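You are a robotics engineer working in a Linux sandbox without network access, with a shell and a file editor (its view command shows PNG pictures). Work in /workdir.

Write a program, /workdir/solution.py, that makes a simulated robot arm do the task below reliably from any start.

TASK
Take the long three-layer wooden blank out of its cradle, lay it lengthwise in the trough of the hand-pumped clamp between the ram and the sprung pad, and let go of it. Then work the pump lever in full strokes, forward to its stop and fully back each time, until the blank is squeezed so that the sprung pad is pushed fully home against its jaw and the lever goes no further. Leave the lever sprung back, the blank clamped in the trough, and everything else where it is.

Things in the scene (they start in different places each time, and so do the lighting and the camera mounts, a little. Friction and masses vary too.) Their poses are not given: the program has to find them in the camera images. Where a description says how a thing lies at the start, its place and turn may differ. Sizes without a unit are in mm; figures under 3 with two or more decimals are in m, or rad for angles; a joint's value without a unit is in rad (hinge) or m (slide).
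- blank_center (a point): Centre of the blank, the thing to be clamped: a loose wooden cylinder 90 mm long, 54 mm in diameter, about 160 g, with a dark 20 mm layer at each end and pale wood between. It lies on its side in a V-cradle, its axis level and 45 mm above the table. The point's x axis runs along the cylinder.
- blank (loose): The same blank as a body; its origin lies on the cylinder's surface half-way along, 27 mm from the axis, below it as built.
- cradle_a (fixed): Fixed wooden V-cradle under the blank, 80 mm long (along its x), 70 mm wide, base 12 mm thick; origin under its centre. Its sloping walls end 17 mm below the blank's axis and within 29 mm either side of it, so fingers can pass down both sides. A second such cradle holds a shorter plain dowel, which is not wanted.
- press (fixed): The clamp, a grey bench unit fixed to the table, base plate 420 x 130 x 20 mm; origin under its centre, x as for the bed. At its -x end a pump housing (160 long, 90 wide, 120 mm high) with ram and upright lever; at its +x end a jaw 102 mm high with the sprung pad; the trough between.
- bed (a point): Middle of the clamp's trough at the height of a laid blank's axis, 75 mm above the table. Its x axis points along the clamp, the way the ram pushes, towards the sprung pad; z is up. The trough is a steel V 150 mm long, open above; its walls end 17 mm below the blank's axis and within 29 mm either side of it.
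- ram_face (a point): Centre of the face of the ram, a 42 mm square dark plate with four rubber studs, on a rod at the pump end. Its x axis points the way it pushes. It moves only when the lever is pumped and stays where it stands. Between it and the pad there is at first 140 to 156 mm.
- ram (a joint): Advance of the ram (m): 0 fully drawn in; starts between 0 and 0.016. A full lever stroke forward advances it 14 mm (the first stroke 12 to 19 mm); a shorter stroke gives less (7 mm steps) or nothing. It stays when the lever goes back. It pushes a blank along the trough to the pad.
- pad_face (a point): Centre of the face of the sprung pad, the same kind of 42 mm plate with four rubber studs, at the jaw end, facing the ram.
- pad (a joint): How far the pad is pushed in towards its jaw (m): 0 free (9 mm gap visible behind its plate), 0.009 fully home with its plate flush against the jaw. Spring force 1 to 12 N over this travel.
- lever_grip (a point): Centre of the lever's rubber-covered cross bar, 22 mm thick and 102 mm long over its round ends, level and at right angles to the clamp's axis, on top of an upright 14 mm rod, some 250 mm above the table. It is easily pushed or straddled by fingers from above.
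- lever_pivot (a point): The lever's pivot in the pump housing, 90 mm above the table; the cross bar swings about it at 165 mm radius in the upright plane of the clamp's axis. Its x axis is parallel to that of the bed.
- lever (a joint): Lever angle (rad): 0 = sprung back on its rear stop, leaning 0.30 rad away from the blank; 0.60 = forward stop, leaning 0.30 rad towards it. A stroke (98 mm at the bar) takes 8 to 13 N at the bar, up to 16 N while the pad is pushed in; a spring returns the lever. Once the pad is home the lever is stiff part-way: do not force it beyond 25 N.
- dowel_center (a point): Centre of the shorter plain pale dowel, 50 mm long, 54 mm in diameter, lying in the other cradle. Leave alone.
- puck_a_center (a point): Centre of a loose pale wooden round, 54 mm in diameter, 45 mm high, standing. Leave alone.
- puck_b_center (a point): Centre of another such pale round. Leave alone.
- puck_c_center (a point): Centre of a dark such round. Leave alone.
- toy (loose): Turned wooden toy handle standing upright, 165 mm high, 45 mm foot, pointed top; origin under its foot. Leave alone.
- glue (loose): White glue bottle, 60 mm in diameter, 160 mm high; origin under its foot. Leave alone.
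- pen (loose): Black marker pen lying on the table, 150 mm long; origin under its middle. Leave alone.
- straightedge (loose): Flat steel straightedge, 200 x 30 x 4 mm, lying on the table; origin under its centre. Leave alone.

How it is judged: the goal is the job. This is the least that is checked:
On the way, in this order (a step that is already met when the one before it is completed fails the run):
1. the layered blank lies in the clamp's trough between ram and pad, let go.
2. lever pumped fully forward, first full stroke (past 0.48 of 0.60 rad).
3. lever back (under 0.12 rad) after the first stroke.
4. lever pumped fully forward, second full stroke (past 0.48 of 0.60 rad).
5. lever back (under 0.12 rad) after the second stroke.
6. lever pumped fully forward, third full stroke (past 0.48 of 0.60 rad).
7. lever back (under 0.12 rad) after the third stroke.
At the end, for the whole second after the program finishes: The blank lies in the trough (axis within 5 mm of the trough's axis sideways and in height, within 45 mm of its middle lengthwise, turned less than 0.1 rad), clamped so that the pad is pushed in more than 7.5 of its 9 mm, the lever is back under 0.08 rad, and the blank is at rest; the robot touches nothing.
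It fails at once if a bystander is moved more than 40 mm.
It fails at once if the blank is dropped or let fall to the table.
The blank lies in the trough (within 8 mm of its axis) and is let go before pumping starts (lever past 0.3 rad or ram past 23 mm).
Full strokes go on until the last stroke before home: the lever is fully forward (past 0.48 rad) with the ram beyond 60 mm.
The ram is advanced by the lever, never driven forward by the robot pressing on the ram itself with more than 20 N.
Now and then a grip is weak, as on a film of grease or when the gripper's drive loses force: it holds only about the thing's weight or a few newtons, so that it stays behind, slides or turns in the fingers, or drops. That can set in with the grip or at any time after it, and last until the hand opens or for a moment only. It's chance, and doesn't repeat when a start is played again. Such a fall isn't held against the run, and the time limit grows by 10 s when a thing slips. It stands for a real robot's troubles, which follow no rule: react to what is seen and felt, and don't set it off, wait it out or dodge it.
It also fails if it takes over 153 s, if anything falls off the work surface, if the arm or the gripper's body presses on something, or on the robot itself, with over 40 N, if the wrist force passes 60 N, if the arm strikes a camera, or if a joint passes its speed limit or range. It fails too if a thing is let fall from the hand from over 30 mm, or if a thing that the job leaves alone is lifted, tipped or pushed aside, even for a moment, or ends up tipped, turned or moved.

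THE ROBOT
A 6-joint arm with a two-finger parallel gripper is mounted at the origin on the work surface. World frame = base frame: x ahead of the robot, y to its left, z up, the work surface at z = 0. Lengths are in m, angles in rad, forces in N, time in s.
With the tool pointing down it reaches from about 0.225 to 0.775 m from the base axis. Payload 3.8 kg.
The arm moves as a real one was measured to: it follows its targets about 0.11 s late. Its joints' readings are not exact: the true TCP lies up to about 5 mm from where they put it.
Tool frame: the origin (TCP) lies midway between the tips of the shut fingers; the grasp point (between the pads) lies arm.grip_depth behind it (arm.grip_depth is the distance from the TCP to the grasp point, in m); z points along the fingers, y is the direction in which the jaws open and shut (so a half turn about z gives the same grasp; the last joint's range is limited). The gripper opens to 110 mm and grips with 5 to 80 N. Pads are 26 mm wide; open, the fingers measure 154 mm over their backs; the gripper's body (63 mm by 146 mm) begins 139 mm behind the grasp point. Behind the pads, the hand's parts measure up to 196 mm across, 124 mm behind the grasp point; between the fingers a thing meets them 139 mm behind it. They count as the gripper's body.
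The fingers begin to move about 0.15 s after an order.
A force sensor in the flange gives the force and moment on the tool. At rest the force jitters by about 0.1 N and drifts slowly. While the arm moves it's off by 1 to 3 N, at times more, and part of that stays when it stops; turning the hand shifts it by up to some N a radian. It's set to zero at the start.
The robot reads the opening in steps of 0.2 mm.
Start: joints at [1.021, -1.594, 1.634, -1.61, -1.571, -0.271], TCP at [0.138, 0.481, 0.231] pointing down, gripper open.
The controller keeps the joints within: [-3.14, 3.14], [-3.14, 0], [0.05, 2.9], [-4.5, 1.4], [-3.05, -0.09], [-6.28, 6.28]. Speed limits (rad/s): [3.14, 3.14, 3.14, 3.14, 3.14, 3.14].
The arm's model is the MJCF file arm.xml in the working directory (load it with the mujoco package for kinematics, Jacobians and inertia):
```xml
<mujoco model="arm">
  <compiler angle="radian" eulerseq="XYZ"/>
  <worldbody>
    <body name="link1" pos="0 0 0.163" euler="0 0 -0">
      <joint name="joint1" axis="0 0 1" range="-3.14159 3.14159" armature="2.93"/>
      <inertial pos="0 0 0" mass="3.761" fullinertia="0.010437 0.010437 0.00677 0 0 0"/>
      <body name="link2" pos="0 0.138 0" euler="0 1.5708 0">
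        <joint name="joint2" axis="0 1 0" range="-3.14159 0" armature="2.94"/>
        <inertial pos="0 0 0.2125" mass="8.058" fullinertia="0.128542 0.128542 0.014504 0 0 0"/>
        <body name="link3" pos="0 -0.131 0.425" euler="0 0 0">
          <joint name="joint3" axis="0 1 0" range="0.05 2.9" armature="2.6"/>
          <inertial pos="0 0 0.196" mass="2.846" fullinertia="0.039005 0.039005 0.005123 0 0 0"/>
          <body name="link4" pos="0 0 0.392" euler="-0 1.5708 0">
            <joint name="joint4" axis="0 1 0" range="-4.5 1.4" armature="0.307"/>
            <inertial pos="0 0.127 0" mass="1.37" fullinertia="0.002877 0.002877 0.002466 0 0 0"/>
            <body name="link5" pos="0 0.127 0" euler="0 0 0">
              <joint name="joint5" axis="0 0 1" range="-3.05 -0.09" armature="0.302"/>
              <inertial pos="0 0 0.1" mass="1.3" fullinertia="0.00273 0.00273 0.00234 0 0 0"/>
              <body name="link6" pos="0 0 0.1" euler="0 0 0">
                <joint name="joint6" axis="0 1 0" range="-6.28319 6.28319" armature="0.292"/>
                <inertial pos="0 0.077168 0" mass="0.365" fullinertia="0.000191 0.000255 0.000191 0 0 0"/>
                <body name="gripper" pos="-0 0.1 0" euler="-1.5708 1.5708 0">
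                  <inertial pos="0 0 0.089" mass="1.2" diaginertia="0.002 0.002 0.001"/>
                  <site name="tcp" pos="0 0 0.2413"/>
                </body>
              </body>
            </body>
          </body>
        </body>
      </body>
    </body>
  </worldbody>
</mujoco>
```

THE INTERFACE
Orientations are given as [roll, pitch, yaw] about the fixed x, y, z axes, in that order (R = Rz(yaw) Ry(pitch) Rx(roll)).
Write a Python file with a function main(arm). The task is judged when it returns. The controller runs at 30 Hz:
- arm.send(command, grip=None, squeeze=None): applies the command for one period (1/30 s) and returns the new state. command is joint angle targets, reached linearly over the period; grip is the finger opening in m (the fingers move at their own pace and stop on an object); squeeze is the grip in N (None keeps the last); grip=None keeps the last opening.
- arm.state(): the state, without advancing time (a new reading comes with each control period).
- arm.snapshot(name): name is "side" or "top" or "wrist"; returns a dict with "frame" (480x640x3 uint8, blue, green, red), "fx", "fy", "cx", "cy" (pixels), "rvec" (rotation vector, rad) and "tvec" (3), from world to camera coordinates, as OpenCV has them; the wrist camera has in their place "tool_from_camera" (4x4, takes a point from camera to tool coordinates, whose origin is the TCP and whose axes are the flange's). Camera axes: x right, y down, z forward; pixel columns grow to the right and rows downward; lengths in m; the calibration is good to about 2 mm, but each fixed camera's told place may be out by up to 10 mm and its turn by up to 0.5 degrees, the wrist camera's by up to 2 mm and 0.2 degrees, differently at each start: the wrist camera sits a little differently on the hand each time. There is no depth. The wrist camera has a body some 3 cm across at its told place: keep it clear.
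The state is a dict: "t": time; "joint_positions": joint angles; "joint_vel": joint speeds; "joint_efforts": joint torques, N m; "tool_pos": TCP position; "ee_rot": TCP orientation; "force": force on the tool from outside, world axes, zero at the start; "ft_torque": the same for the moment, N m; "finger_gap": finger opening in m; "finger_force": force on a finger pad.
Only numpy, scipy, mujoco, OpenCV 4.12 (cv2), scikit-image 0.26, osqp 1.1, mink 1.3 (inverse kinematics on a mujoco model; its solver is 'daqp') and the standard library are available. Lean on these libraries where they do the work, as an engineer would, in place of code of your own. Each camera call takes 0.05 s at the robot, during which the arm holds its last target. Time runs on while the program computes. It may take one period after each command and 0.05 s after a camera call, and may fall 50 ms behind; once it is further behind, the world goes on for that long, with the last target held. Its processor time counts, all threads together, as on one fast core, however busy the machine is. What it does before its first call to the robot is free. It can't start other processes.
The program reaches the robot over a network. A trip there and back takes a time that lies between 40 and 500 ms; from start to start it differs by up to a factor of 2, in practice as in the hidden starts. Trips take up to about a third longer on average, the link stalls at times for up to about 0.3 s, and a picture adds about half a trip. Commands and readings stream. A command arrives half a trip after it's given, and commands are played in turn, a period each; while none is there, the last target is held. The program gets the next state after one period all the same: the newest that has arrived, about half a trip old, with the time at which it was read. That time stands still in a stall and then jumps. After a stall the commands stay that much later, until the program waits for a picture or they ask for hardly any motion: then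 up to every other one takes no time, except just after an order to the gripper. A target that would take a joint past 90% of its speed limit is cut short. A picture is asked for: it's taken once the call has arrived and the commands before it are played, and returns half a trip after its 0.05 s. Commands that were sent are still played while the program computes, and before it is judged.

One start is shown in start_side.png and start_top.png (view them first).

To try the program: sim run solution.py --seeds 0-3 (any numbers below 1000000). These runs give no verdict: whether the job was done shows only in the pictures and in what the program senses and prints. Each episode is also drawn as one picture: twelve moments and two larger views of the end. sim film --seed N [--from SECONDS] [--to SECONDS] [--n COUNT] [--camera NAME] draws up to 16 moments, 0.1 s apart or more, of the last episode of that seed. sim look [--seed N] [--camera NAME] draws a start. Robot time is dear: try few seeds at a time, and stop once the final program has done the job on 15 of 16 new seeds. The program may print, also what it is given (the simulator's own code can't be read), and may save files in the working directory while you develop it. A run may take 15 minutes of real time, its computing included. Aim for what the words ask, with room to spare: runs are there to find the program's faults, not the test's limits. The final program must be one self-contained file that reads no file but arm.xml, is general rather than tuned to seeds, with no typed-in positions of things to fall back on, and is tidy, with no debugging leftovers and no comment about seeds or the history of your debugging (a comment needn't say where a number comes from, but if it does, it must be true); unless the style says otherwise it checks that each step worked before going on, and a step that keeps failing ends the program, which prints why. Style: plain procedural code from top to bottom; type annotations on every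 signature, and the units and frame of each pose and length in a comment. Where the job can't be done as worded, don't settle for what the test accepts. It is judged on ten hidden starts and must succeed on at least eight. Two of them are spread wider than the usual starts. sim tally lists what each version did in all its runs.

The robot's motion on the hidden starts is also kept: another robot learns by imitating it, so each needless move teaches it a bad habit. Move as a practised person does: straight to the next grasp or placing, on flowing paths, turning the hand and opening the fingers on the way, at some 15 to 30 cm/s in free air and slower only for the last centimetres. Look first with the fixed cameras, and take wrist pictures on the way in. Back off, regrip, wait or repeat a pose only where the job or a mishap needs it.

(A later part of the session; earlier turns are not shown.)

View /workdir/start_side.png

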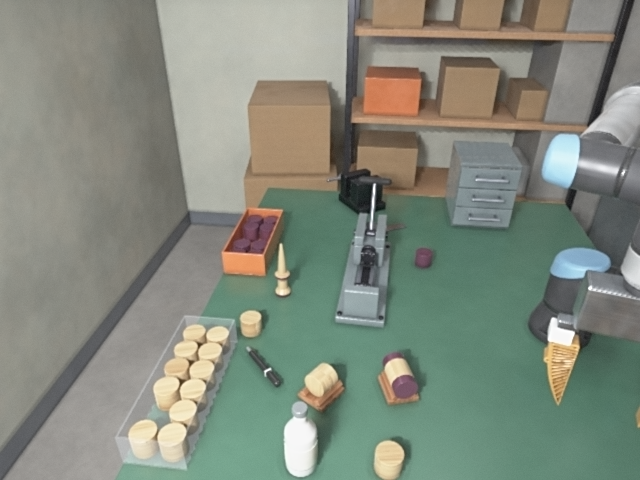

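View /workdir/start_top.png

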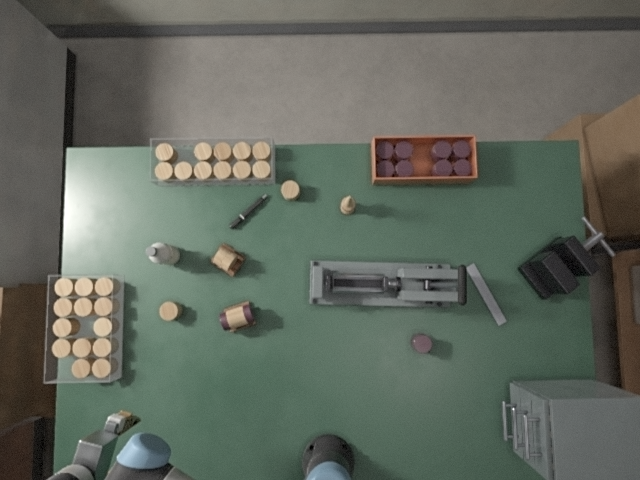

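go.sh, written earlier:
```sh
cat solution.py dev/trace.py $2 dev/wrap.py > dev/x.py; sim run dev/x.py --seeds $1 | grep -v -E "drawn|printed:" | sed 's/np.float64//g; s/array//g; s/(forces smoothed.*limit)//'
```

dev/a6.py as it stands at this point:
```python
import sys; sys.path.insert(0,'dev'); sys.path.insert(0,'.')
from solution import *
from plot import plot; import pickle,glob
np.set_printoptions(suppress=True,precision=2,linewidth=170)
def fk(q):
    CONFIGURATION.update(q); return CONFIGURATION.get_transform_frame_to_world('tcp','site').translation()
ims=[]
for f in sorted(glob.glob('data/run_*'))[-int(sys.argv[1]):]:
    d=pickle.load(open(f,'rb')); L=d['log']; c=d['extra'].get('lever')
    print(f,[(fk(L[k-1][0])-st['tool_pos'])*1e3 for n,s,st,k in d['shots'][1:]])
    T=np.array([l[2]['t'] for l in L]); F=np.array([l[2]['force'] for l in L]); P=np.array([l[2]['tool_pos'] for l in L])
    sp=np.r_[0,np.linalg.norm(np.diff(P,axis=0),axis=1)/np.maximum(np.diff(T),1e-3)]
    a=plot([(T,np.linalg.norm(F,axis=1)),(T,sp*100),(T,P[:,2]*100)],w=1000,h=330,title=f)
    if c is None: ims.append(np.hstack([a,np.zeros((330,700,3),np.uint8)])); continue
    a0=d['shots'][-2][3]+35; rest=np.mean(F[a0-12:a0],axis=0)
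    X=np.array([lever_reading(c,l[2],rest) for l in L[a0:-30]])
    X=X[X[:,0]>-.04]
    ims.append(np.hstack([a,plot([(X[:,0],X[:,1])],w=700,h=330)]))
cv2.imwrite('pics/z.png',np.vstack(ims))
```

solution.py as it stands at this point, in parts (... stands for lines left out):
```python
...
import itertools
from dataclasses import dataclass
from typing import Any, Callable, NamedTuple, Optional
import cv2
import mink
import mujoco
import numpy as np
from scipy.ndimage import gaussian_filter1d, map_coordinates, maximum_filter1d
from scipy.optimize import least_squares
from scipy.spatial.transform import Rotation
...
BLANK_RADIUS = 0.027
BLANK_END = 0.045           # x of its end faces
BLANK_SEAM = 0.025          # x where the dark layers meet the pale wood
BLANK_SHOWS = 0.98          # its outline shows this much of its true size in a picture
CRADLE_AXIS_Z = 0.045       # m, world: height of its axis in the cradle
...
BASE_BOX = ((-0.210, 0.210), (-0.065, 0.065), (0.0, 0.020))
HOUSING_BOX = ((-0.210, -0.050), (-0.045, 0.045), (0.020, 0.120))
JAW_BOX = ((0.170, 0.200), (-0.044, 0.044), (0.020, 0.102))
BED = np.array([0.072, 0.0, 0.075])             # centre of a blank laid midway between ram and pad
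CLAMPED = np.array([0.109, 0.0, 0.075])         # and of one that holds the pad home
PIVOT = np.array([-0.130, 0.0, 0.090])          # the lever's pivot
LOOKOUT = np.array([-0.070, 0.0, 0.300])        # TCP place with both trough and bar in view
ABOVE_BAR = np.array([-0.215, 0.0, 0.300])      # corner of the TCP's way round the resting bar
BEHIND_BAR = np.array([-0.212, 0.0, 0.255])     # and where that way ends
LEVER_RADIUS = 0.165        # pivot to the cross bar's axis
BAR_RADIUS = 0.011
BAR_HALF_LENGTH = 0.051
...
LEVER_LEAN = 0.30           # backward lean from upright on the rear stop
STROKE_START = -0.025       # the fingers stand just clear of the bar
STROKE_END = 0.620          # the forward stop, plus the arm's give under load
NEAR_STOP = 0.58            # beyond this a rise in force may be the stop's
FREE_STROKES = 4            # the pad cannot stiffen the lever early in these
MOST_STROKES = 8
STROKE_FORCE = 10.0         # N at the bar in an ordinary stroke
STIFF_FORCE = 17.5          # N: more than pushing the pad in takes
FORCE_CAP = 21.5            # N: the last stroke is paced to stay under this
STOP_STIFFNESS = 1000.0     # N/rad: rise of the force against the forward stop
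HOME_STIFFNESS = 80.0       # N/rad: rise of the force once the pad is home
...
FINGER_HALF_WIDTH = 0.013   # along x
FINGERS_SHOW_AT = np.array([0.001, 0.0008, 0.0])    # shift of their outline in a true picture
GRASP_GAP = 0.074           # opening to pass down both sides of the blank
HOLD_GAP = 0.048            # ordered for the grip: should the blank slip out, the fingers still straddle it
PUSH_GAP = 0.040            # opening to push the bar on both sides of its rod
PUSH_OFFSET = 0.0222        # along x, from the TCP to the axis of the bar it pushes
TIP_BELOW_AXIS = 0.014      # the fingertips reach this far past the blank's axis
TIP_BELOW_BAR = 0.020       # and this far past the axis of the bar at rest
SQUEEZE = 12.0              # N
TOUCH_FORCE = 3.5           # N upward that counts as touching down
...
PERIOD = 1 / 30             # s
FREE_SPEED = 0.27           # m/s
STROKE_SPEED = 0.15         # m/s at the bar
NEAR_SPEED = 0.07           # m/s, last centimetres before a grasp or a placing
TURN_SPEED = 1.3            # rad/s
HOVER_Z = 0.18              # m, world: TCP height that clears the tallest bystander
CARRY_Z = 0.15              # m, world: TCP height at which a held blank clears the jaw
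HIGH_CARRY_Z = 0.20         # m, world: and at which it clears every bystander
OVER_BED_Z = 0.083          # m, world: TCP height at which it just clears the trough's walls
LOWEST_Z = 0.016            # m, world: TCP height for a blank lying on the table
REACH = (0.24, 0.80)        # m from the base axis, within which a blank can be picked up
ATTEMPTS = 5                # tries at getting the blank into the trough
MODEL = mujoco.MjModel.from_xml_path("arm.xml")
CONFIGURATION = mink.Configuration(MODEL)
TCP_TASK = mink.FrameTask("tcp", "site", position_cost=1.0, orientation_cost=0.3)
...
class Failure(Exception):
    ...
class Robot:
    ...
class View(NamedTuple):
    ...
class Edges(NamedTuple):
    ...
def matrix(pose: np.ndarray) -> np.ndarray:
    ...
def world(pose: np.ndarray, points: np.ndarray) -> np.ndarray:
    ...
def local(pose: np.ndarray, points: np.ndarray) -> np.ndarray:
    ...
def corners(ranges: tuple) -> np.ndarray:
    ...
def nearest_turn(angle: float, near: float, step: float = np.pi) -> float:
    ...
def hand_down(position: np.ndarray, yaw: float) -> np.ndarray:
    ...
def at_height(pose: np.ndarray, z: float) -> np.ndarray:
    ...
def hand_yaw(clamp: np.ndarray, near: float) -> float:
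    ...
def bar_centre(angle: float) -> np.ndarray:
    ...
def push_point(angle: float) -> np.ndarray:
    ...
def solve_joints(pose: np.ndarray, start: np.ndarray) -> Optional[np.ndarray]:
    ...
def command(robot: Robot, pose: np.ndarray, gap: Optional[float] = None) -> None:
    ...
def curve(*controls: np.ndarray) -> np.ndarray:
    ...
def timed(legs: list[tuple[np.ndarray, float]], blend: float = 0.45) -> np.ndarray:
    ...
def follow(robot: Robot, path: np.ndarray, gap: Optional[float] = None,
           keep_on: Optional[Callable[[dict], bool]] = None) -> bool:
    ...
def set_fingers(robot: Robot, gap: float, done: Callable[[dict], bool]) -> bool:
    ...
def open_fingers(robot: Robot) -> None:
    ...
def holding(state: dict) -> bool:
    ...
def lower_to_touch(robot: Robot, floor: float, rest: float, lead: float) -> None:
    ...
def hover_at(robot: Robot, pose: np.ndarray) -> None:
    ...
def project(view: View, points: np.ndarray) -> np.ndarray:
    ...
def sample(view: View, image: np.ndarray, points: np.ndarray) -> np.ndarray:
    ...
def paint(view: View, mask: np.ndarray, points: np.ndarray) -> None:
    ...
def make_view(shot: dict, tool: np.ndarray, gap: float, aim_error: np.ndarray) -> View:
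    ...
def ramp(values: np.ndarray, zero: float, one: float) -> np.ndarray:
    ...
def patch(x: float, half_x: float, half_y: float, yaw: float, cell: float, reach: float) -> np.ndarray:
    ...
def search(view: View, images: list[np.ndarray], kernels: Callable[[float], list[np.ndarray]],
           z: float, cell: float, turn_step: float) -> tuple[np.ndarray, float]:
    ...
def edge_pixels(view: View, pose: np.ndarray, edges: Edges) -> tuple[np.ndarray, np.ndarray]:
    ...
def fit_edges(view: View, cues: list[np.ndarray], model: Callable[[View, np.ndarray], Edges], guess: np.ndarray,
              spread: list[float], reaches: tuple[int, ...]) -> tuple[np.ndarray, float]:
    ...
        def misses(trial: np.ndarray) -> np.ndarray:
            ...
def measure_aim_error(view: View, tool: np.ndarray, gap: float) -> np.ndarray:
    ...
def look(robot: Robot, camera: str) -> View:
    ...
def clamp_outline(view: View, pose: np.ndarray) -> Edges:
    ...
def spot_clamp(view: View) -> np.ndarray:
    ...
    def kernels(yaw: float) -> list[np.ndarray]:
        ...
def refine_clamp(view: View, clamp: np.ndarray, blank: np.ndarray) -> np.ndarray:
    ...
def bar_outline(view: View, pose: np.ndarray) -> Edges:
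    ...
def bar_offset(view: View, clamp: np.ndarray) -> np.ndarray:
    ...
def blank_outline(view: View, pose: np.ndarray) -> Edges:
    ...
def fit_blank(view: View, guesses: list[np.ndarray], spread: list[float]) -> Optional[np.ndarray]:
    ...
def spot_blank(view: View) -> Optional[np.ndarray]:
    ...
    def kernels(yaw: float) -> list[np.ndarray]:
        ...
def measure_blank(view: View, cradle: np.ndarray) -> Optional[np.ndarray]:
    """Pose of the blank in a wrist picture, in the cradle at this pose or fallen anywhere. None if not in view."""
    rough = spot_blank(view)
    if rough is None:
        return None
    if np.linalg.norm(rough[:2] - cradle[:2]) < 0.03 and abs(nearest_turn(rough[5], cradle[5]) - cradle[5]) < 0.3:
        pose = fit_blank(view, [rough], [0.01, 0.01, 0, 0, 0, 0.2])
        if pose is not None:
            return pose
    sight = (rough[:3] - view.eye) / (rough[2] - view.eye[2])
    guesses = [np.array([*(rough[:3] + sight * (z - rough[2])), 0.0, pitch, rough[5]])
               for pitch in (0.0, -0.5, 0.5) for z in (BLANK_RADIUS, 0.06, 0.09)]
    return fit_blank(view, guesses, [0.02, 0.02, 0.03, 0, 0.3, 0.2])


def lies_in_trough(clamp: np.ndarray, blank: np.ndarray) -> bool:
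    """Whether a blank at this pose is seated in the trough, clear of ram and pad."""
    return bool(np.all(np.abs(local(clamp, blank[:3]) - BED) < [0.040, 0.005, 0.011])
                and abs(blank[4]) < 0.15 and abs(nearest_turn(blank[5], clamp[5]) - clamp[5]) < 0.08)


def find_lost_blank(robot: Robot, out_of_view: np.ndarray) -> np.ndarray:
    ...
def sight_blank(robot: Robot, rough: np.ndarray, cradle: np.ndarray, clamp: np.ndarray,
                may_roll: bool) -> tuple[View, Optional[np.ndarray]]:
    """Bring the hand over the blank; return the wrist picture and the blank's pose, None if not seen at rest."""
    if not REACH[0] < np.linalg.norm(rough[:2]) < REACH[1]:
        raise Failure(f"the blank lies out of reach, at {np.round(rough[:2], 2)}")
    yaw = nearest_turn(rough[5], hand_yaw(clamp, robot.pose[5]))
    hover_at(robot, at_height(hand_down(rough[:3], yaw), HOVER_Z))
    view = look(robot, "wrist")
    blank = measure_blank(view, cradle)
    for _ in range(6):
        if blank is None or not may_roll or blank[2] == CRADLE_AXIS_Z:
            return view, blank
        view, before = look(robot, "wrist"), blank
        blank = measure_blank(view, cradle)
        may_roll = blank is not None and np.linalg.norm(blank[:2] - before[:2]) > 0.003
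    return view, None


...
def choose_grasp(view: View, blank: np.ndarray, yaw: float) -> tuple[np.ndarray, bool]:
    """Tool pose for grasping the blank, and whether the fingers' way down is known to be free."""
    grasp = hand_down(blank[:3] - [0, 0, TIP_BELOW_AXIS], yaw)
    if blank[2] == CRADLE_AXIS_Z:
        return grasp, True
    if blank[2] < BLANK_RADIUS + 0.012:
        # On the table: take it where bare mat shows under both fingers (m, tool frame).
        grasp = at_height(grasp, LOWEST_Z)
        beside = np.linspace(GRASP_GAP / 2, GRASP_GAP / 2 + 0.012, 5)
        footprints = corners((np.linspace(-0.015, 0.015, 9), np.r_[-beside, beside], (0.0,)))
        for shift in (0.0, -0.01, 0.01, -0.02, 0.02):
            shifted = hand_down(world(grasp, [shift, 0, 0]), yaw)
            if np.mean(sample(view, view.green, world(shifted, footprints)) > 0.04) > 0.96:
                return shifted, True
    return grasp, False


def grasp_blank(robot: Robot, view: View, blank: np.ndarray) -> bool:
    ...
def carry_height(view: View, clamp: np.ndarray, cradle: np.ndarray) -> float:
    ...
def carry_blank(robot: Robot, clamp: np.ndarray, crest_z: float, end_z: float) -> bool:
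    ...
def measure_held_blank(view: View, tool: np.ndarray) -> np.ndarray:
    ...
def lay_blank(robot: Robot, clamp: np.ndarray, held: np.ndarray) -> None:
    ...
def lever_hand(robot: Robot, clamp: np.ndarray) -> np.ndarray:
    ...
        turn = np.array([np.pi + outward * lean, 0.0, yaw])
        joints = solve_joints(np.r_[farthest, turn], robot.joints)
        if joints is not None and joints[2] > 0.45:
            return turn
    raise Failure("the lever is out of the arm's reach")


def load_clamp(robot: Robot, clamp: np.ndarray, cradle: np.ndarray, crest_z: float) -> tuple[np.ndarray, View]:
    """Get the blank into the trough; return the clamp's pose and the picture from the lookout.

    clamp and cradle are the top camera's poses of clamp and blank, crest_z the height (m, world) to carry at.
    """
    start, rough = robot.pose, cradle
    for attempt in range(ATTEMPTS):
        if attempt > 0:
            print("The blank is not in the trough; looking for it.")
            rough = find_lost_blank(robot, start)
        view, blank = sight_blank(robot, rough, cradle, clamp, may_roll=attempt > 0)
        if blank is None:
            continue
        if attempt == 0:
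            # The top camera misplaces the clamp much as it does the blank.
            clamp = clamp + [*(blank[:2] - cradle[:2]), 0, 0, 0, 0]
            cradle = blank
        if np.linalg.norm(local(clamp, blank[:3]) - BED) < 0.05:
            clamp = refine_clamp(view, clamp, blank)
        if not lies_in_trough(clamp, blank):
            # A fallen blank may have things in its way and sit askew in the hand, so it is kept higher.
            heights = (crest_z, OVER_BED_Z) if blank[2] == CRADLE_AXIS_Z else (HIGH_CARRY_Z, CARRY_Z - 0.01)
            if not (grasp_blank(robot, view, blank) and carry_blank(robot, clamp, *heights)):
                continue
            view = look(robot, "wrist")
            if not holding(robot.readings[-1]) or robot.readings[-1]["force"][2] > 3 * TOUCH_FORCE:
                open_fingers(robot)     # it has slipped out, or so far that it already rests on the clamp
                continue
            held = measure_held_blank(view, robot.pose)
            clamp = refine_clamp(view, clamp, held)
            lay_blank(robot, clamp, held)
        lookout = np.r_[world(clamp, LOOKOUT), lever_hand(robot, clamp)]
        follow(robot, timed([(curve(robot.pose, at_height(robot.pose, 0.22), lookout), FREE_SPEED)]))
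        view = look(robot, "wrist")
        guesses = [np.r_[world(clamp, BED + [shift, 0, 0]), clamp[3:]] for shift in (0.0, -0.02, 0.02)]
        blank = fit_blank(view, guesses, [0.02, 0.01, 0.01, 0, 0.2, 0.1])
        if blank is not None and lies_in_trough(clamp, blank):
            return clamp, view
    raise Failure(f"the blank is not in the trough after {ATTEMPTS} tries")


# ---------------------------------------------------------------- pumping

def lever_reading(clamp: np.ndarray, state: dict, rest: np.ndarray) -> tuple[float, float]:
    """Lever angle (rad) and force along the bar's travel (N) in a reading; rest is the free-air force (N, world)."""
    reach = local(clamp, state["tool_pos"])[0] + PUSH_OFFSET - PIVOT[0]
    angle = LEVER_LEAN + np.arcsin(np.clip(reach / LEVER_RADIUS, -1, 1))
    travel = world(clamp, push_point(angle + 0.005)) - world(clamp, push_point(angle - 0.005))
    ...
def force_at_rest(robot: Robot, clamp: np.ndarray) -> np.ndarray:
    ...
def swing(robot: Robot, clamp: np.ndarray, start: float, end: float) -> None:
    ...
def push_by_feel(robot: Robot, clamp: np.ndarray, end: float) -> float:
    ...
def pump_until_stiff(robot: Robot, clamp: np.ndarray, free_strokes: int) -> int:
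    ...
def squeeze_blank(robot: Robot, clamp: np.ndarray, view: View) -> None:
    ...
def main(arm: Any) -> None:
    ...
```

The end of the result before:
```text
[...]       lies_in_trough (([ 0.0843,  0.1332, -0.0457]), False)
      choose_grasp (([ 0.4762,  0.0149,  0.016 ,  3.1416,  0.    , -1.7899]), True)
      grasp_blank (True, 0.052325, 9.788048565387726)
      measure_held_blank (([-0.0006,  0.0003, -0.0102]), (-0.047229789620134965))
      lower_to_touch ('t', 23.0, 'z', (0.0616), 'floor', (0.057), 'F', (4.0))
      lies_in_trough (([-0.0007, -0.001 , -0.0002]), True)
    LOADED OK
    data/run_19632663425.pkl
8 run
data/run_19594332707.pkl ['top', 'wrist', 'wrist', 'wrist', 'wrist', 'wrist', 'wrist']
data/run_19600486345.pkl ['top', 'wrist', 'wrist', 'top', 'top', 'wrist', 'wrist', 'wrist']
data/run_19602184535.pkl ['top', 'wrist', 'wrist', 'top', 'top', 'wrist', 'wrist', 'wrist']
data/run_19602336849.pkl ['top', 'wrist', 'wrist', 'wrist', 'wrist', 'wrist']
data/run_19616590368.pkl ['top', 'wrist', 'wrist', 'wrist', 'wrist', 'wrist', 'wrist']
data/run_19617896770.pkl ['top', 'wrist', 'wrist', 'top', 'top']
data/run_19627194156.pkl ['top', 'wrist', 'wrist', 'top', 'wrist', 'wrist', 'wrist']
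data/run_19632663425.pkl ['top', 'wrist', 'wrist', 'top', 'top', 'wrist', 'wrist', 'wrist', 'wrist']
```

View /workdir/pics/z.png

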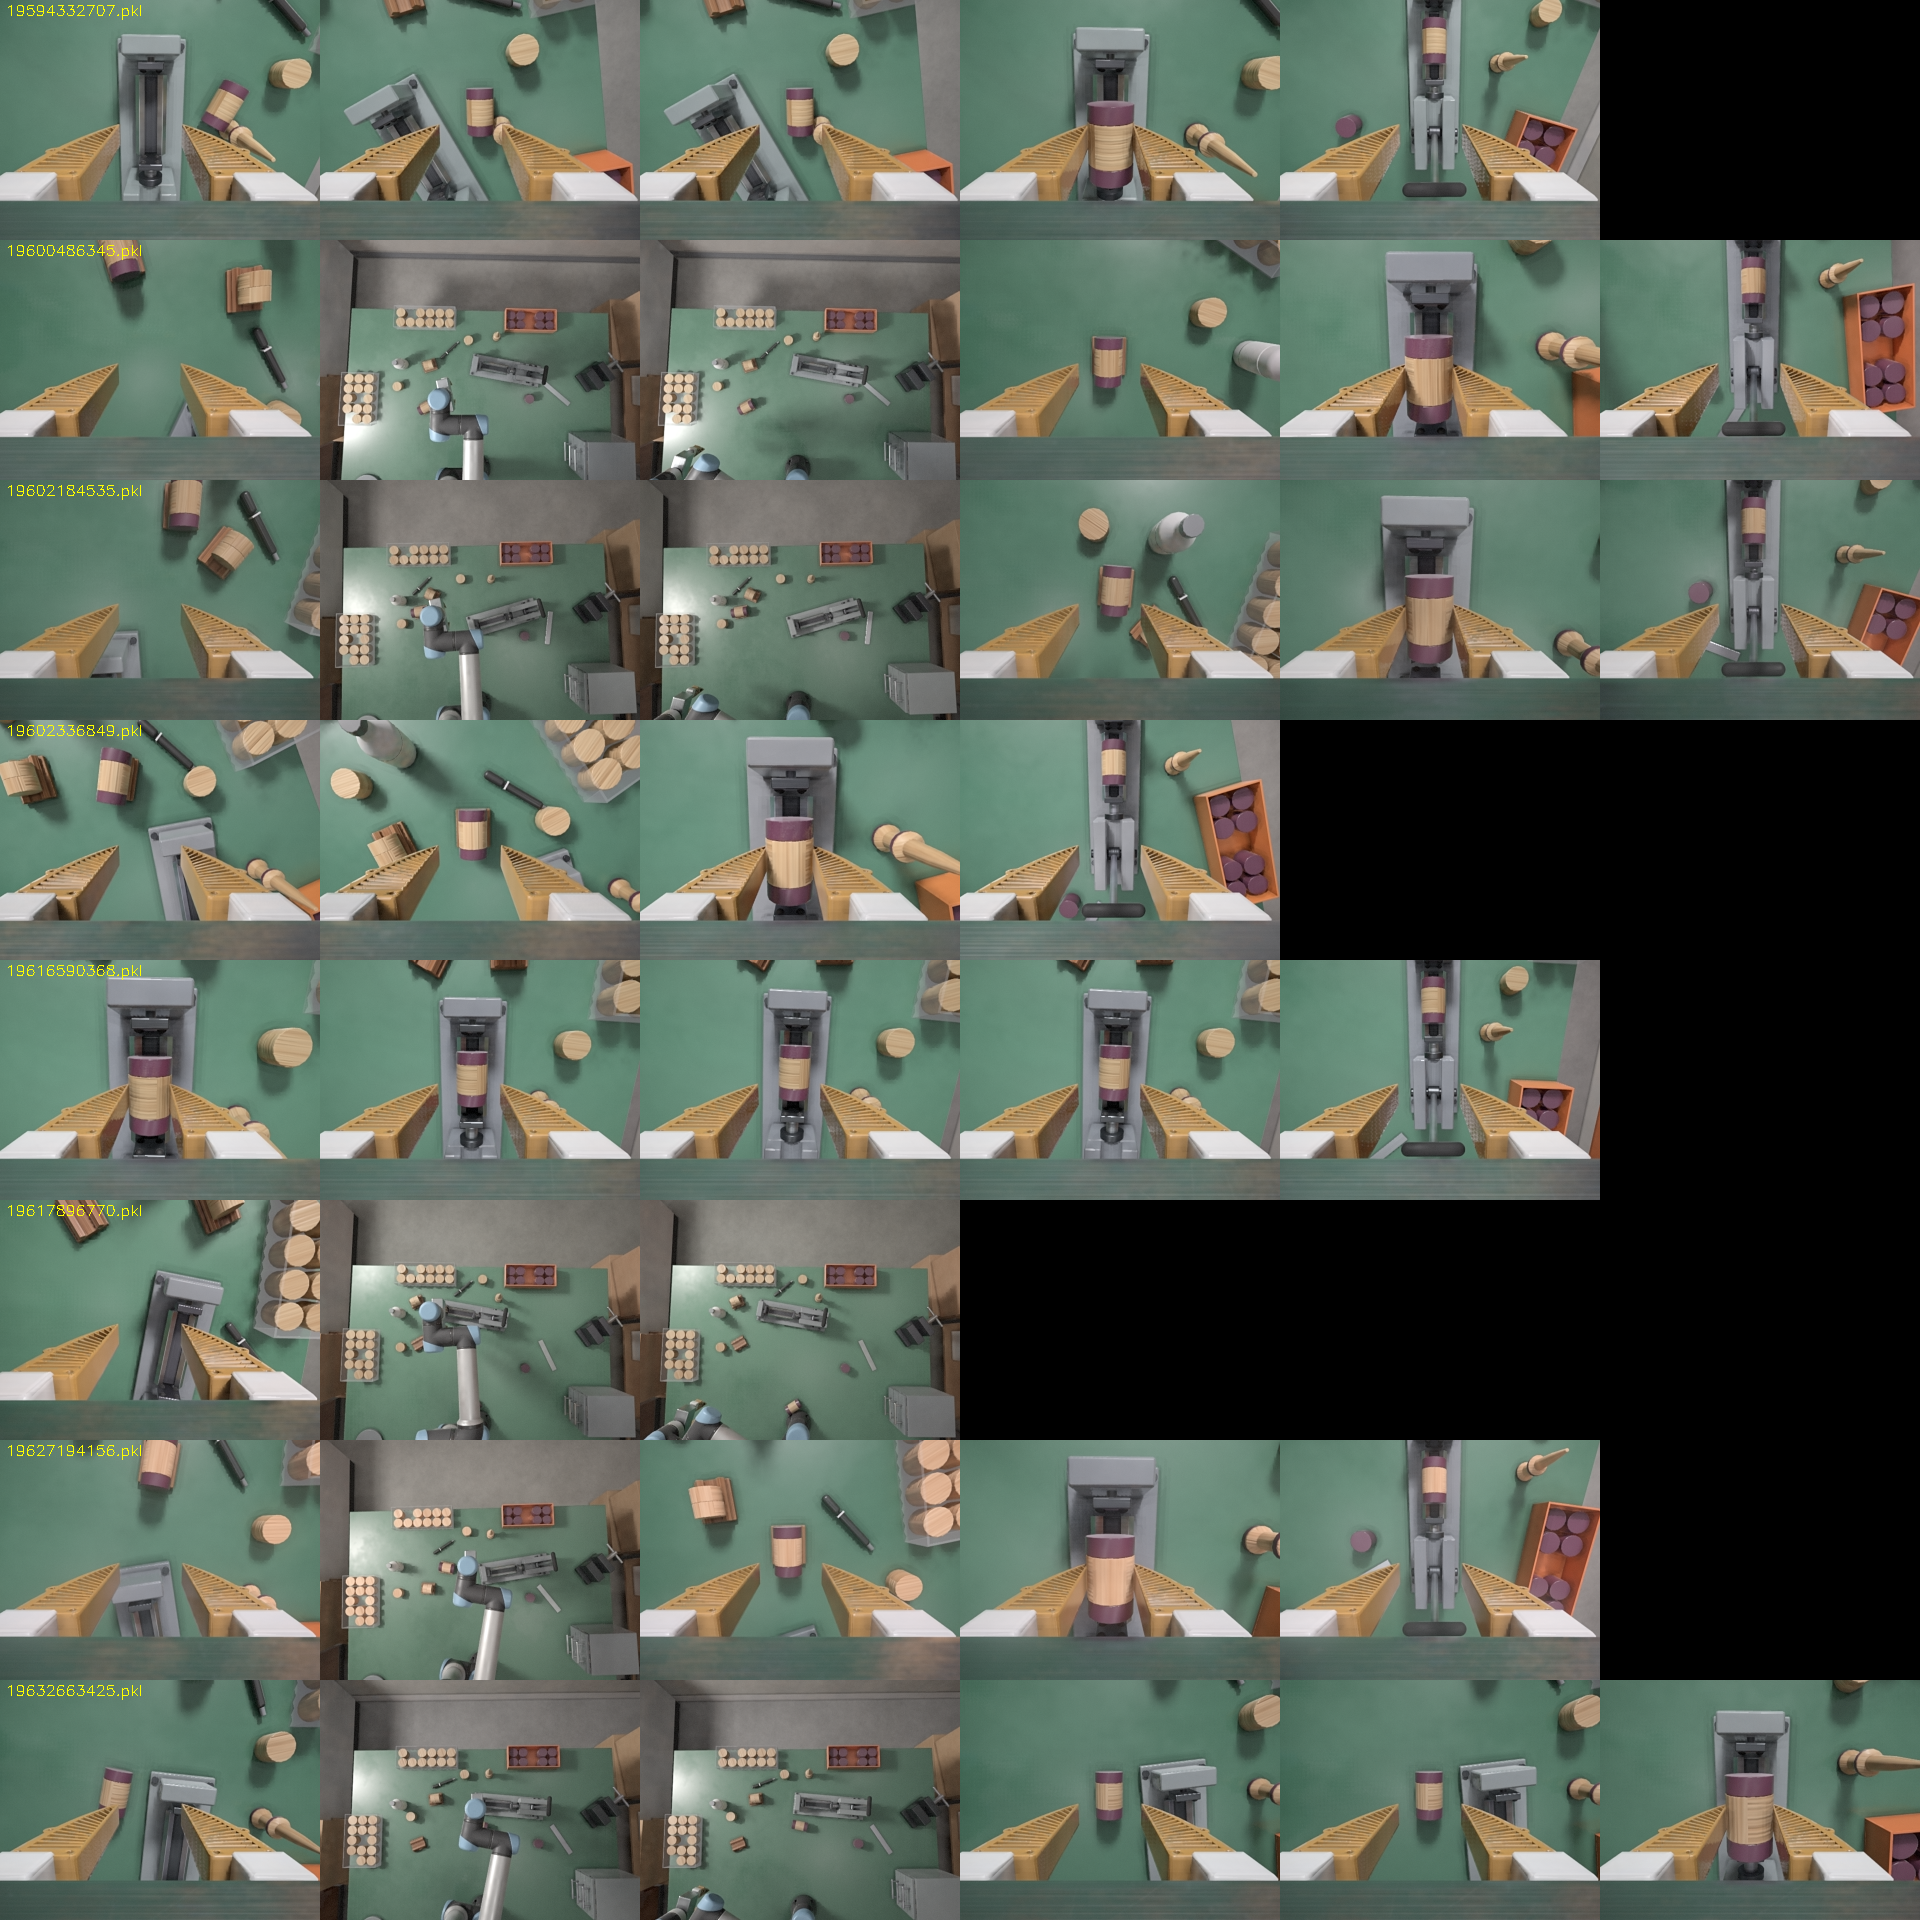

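```bash
cd /workdir; mv data/run_* data/drop2; python - <<'E'
s=open('solution.py').read()
def rep(a,b):
    global s
    assert s.count(a)==1,a
    s=s.replace(a,b)
rep("cradle[:2]) < 0.03 and","cradle[:2]) < 0.04 and")
rep('''def lies_in_trough(''','''def in_cradle(blank: np.ndarray) -> bool:
    """Whether measure_blank found this pose in the cradle, where it keeps the known height."""
    return bool(blank[2] == CRADLE_AXIS_Z)


def lies_in_trough(''')
rep("or blank[2] == CRADLE_AXIS_Z:","or in_cradle(blank):")
rep("    if blank[2] == CRADLE_AXIS_Z:\n","    if in_cradle(blank):\n")
a=s.index('def load_clamp(');b=s.index('# ---------------------------------------------------------------- pumping')
s=s[:a]+'''def move_blank(robot: Robot, view: View, blank: np.ndarray, clamp: np.ndarray, crest_z: float) -> Optional[np.ndarray]:
    """From above the blank, take it and lay it in the trough; return the clamp's pose as seen then, None on a slip."""
    # A fallen blank may have things in its way and sit askew in the hand, so it is kept higher.
    heights = (crest_z, OVER_BED_Z) if in_cradle(blank) else (HIGH_CARRY_Z, CARRY_Z - 0.01)     # m, world
    if not (grasp_blank(robot, view, blank) and carry_blank(robot, clamp, *heights)):
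        return None
    view = look(robot, "wrist")
    if not holding(robot.readings[-1]) or robot.readings[-1]["force"][2] > 3 * TOUCH_FORCE:
        open_fingers(robot)     # it has slipped out, or so far that it already rests on the clamp
        return None
    held = measure_held_blank(view, robot.pose)
    clamp = refine_clamp(view, clamp, held)
    lay_blank(robot, clamp, held)
    return clamp


def stayed_behind(robot: Robot, blank: np.ndarray) -> bool:
    """Whether the blank was last between the fingers right over this pose, where it was picked up."""
    last = next((state for state in reversed(robot.readings) if holding(state)), robot.readings[-1])
    return bool(np.linalg.norm(last["tool_pos"][:2] - blank[:2]) < 0.04)


def load_clamp(robot: Robot, clamp: np.ndarray, cradle: np.ndarray, crest_z: float) -> tuple[np.ndarray, View]:
    """Get the blank into the trough; return the clamp's pose and the picture from the lookout.

    clamp and cradle are the top camera's poses of clamp and blank, crest_z the height (m, world) to carry at.
    """
    start = robot.pose
    expected: Optional[np.ndarray] = cradle     # rough pose of the blank, if known
    for attempt in range(ATTEMPTS):
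        if attempt > 0:
            print("The blank did not get into the trough; going back for it.")
        rough = find_lost_blank(robot, start) if expected is None else expected
        view, blank = sight_blank(robot, rough, cradle, clamp, may_roll=attempt > 0)
        expected = None
        if blank is None:
            continue
        if attempt == 0:
            # The top camera misplaces the clamp much as it does the blank.
            clamp = clamp + [*(blank[:2] - cradle[:2]), 0, 0, 0, 0]
            cradle = blank
        if np.linalg.norm(local(clamp, blank[:3]) - BED) < 0.05:
            clamp = refine_clamp(view, clamp, blank)
        if not lies_in_trough(clamp, blank):
            loaded = move_blank(robot, view, blank, clamp, crest_z)
            if loaded is None:
                expected = blank if stayed_behind(robot, blank) else None
                continue
            clamp = loaded
        lookout = np.r_[world(clamp, LOOKOUT), lever_hand(robot, clamp)]
        follow(robot, timed([(curve(robot.pose, at_height(robot.pose, 0.22), lookout), FREE_SPEED)]))
        view = look(robot, "wrist")
        guesses = [np.r_[world(clamp, BED + [shift, 0, 0]), clamp[3:]] for shift in (0.0, -0.02, 0.02)]
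        blank = fit_blank(view, guesses, [0.02, 0.01, 0.01, 0, 0.2, 0.1])
        if blank is not None and lies_in_trough(clamp, blank):
            return clamp, view
    raise Failure(f"the blank is not in the trough after {ATTEMPTS} tries")


'''+s[b:]
open('solution.py','w').write(s)
E
cat > dev/lean.py <<'E'

_lh=lever_hand
def lever_hand(robot,clamp):
    t=_lh(robot,clamp); f=world(clamp,ABOVE_BAR); t[0]=np.pi+0.25*np.sign(f[:2]@[-np.sin(t[2]),np.cos(t[2])]); return t
_sq=squeeze_blank
def squeeze_blank(robot,clamp,view):
    _sq(robot,clamp,view)
    follow(robot,timed([(curve(robot.pose,hand_down(world(clamp,[.1,0,.3]),robot.pose[5]),hand_down(world(clamp,[.1,0,.16]),robot.pose[5])),.25)]),.1); look(robot,'wrist')
E
sh dev/go.sh 60-61 dev/lean.py | grep -v -E "aim_err|search"; python dev/a6.py 2 >/dev/null; python - <<'E'
import pickle,glob,cv2,numpy as np
S=[pickle.load(open(f,'rb'))['shots'] for f in sorted(glob.glob('data/run_*'))]
im=np.hstack([x for s in S for x in (s[-2][1]['frame'][:,120:500],cv2.resize(s[-1][1]['frame'][60:300,190:425],None,fx=2,fy=2))])
cv2.imwrite('pics/z.png',np.vstack([cv2.imread('pics/z.png'),im]))
E
sh dev/go.sh 51 dev/drop.py | grep -v -E "aim_err|search|fit_"
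```

View /workdir/pics/z.png

```text
seed 60: ran (34.5 s, 0.49 s of it while the program computed)
  peaks : {'wrist_N': 21.73, 'joint_speed': 0.3}
      carry_height 0.15
      fit_edges ('blank_outline', ([0.5107, 0.1698, 0.045 , 0.    , 0.    , 1.8954]), 0.93)
      lies_in_trough (([ 0.2199, -0.0707, -0.03  ]), False)
      choose_grasp (([ 0.5107,  0.1698,  0.031 ,  3.1416,  0.    , -1.2462]), True)
      grasp_blank (True, 0.051842000000000006, 12.58434260962531)
      fit_edges ('blank_outline', ([ 0.5056, -0.0607,  0.0956,  0.    , -0.0191, -1.2791]), 0.78)
      measure_held_blank (([-0.0006,  0.0007, -0.0126]), (-0.0191489895196391))
      fit_edges ('clamp_outline', ([ 0.5236, -0.1339, -0.0034,  0.    ,  0.    ,  1.8518]), 1.0)
      lower_to_touch ('t', 9.975, 'z', (0.0601), 'floor', (0.057), 'F', (3.8))
      lever_hand [ 3.1416  0.     -1.2898]
      fit_edges ('blank_outline', ([ 0.5046, -0.0666,  0.0785,  0.    , -0.004 ,  1.8562]), 0.96)
      lies_in_trough (([-0.0021, -0.0004,  0.0035]), True)
      fit_edges ('bar_outline', ([ 0.5741, -0.3033,  0.2476,  0.    ,  0.    ,  1.8518]), 0.95)
      pump_until_stiff 5
      fit_edges ('bar_outline', ([ 0.5711, -0.3035,  0.2476,  0.    ,  0.    ,  1.8518]), 0.94)
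      fit_edges ('blank_outline', ([ 0.4938, -0.0286,  0.075 ,  0.    ,  0.    ,  1.8541]), 0.91)
    Done: the lever went stiff after 5 full strokes and the blank holds the pad home.
    data/run_19718269073.pkl
seed 61: ran (40.63 s, 0.88 s of it while the program computed)
  peaks : {'wrist_N': 19.8, 'joint_speed': 0.27}
      carry_height 0.15
      fit_edges ('blank_outline', ([0.5169, 0.2584, 0.045 , 0.    , 0.    , 1.8411]), 0.8)
      lies_in_trough (([ 0.2607, -0.0758, -0.03  ]), False)
      choose_grasp (([ 0.5169,  0.2584,  0.031 ,  3.1416,  0.    , -1.3005]), True)
      grasp_blank (True, 0.052325, 9.524809918657411)
    The blank did not get into the trough; going back for it.
      fit_edges ('blank_outline', ([0.5166, 0.2584, 0.045 , 0.    , 0.    , 1.8392]), 0.75)
      lies_in_trough (([ 0.2608, -0.0755, -0.03  ]), False)
      choose_grasp (([ 0.5166,  0.2584,  0.031 ,  3.1416,  0.    , -1.3024]), True)
      grasp_blank (True, 0.052003, 12.001637814100832)
    The blank did not get into the trough; going back for it.
      fit_edges ('blank_outline', ([0.5166, 0.2583, 0.045 , 0.    , 0.    , 1.834 ]), 0.75)
      lies_in_trough (([ 0.2606, -0.0755, -0.03  ]), False)
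      choose_grasp (([ 0.5166,  0.2583,  0.031 ,  3.1416,  0.    , -1.3076]), True)
      grasp_blank (True, 0.052003, 11.995988516137004)
      fit_edges ('blank_outline', ([ 0.4724, -0.0099,  0.0937,  0.    , -0.0485, -1.4351]), 0.86)
      measure_held_blank (([ 0.0005, -0.0003, -0.0107]), (-0.04848486102804074))
      fit_edges ('clamp_outline', ([ 0.4787, -0.0822, -0.0058,  0.    ,  0.    ,  1.6835]), 1.0)
      lower_to_touch ('t', 19.0, 'z', (0.0611), 'floor', (0.057), 'F', (4.4))
      lever_hand [ 3.1416  0.     -1.4581]
      fit_edges ('blank_outline', ([ 0.4713, -0.0098,  0.0717,  0.    , -0.052 ,  1.6905]), 0.94)
      lies_in_trough (([ 0.0007, -0.0008, -0.0033]), True)
      fit_edges ('bar_outline', ([ 0.5001, -0.2581,  0.2476,  0.    ,  0.    ,  1.6835]), 1.0)
      pump_until_stiff 4
      fit_edges ('bar_outline', ([ 0.4986, -0.2579,  0.2476,  0.    ,  0.    ,  1.6835]), 1.0)
      fit_edges ('blank_outline', ([0.467 , 0.0258, 0.075 , 0.    , 0.    , 1.6855]), 0.89)
    Done: the lever went stiff after 4 full strokes and the blank holds the pad home.
    data/run_19736153010.pkl
2 run
seed 51: ran (20.81 s, 0.76 s of it while the program computed)
  peaks : {'wrist_N': 5.81, 'joint_speed': 0.44}
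      carry_height 0.15
      lies_in_trough (([ 0.3524,  0.3007, -0.03  ]), False)
      choose_grasp (([ 0.353 ,  0.3074,  0.031 ,  3.1416,  0.    , -1.0687]), True)
      grasp_blank (True, 0.052003, 11.997442316205706)
    DROP at 13
    The blank did not get into the trough; going back for it.
      lies_in_trough (([ 0.3524,  0.3005, -0.03  ]), False)
      choose_grasp (([ 0.3533,  0.3073,  0.031 ,  3.1416,  0.    , -1.0688]), True)
      grasp_blank (True, 0.051842000000000006, 11.998937550815754)
      measure_held_blank (([ 0.0002,  0.0005, -0.0113]), (-0.024191465243166496))
      lower_to_touch ('t', 16.1333, 'z', (0.0598), 'floor', (0.057), 'F', (3.5))
      lever_hand [ 3.1416  0.     -1.7489]
      lies_in_trough (([-0.0016, -0.0003, -0.0004]), True)
    LOADED OK
    data/run_19763976895.pkl
1 run
Traceback (most recent call last):
  File "/workdir/dev/a6.py", line 17, in <module>
    X=X[X[:,0]>-.04]
        ~^^^^^
IndexError: too many indices for array: array is 1-dimensional, but 2 were indexed
Traceback (most recent call last):
  File "<stdin>", line 4, in <module>
ValueError: all the input array dimensions except for the concatenation axis must match exactly, but along dimension 1, the array at index 0 has size 1920 and the array at index 1 has size 1700
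```

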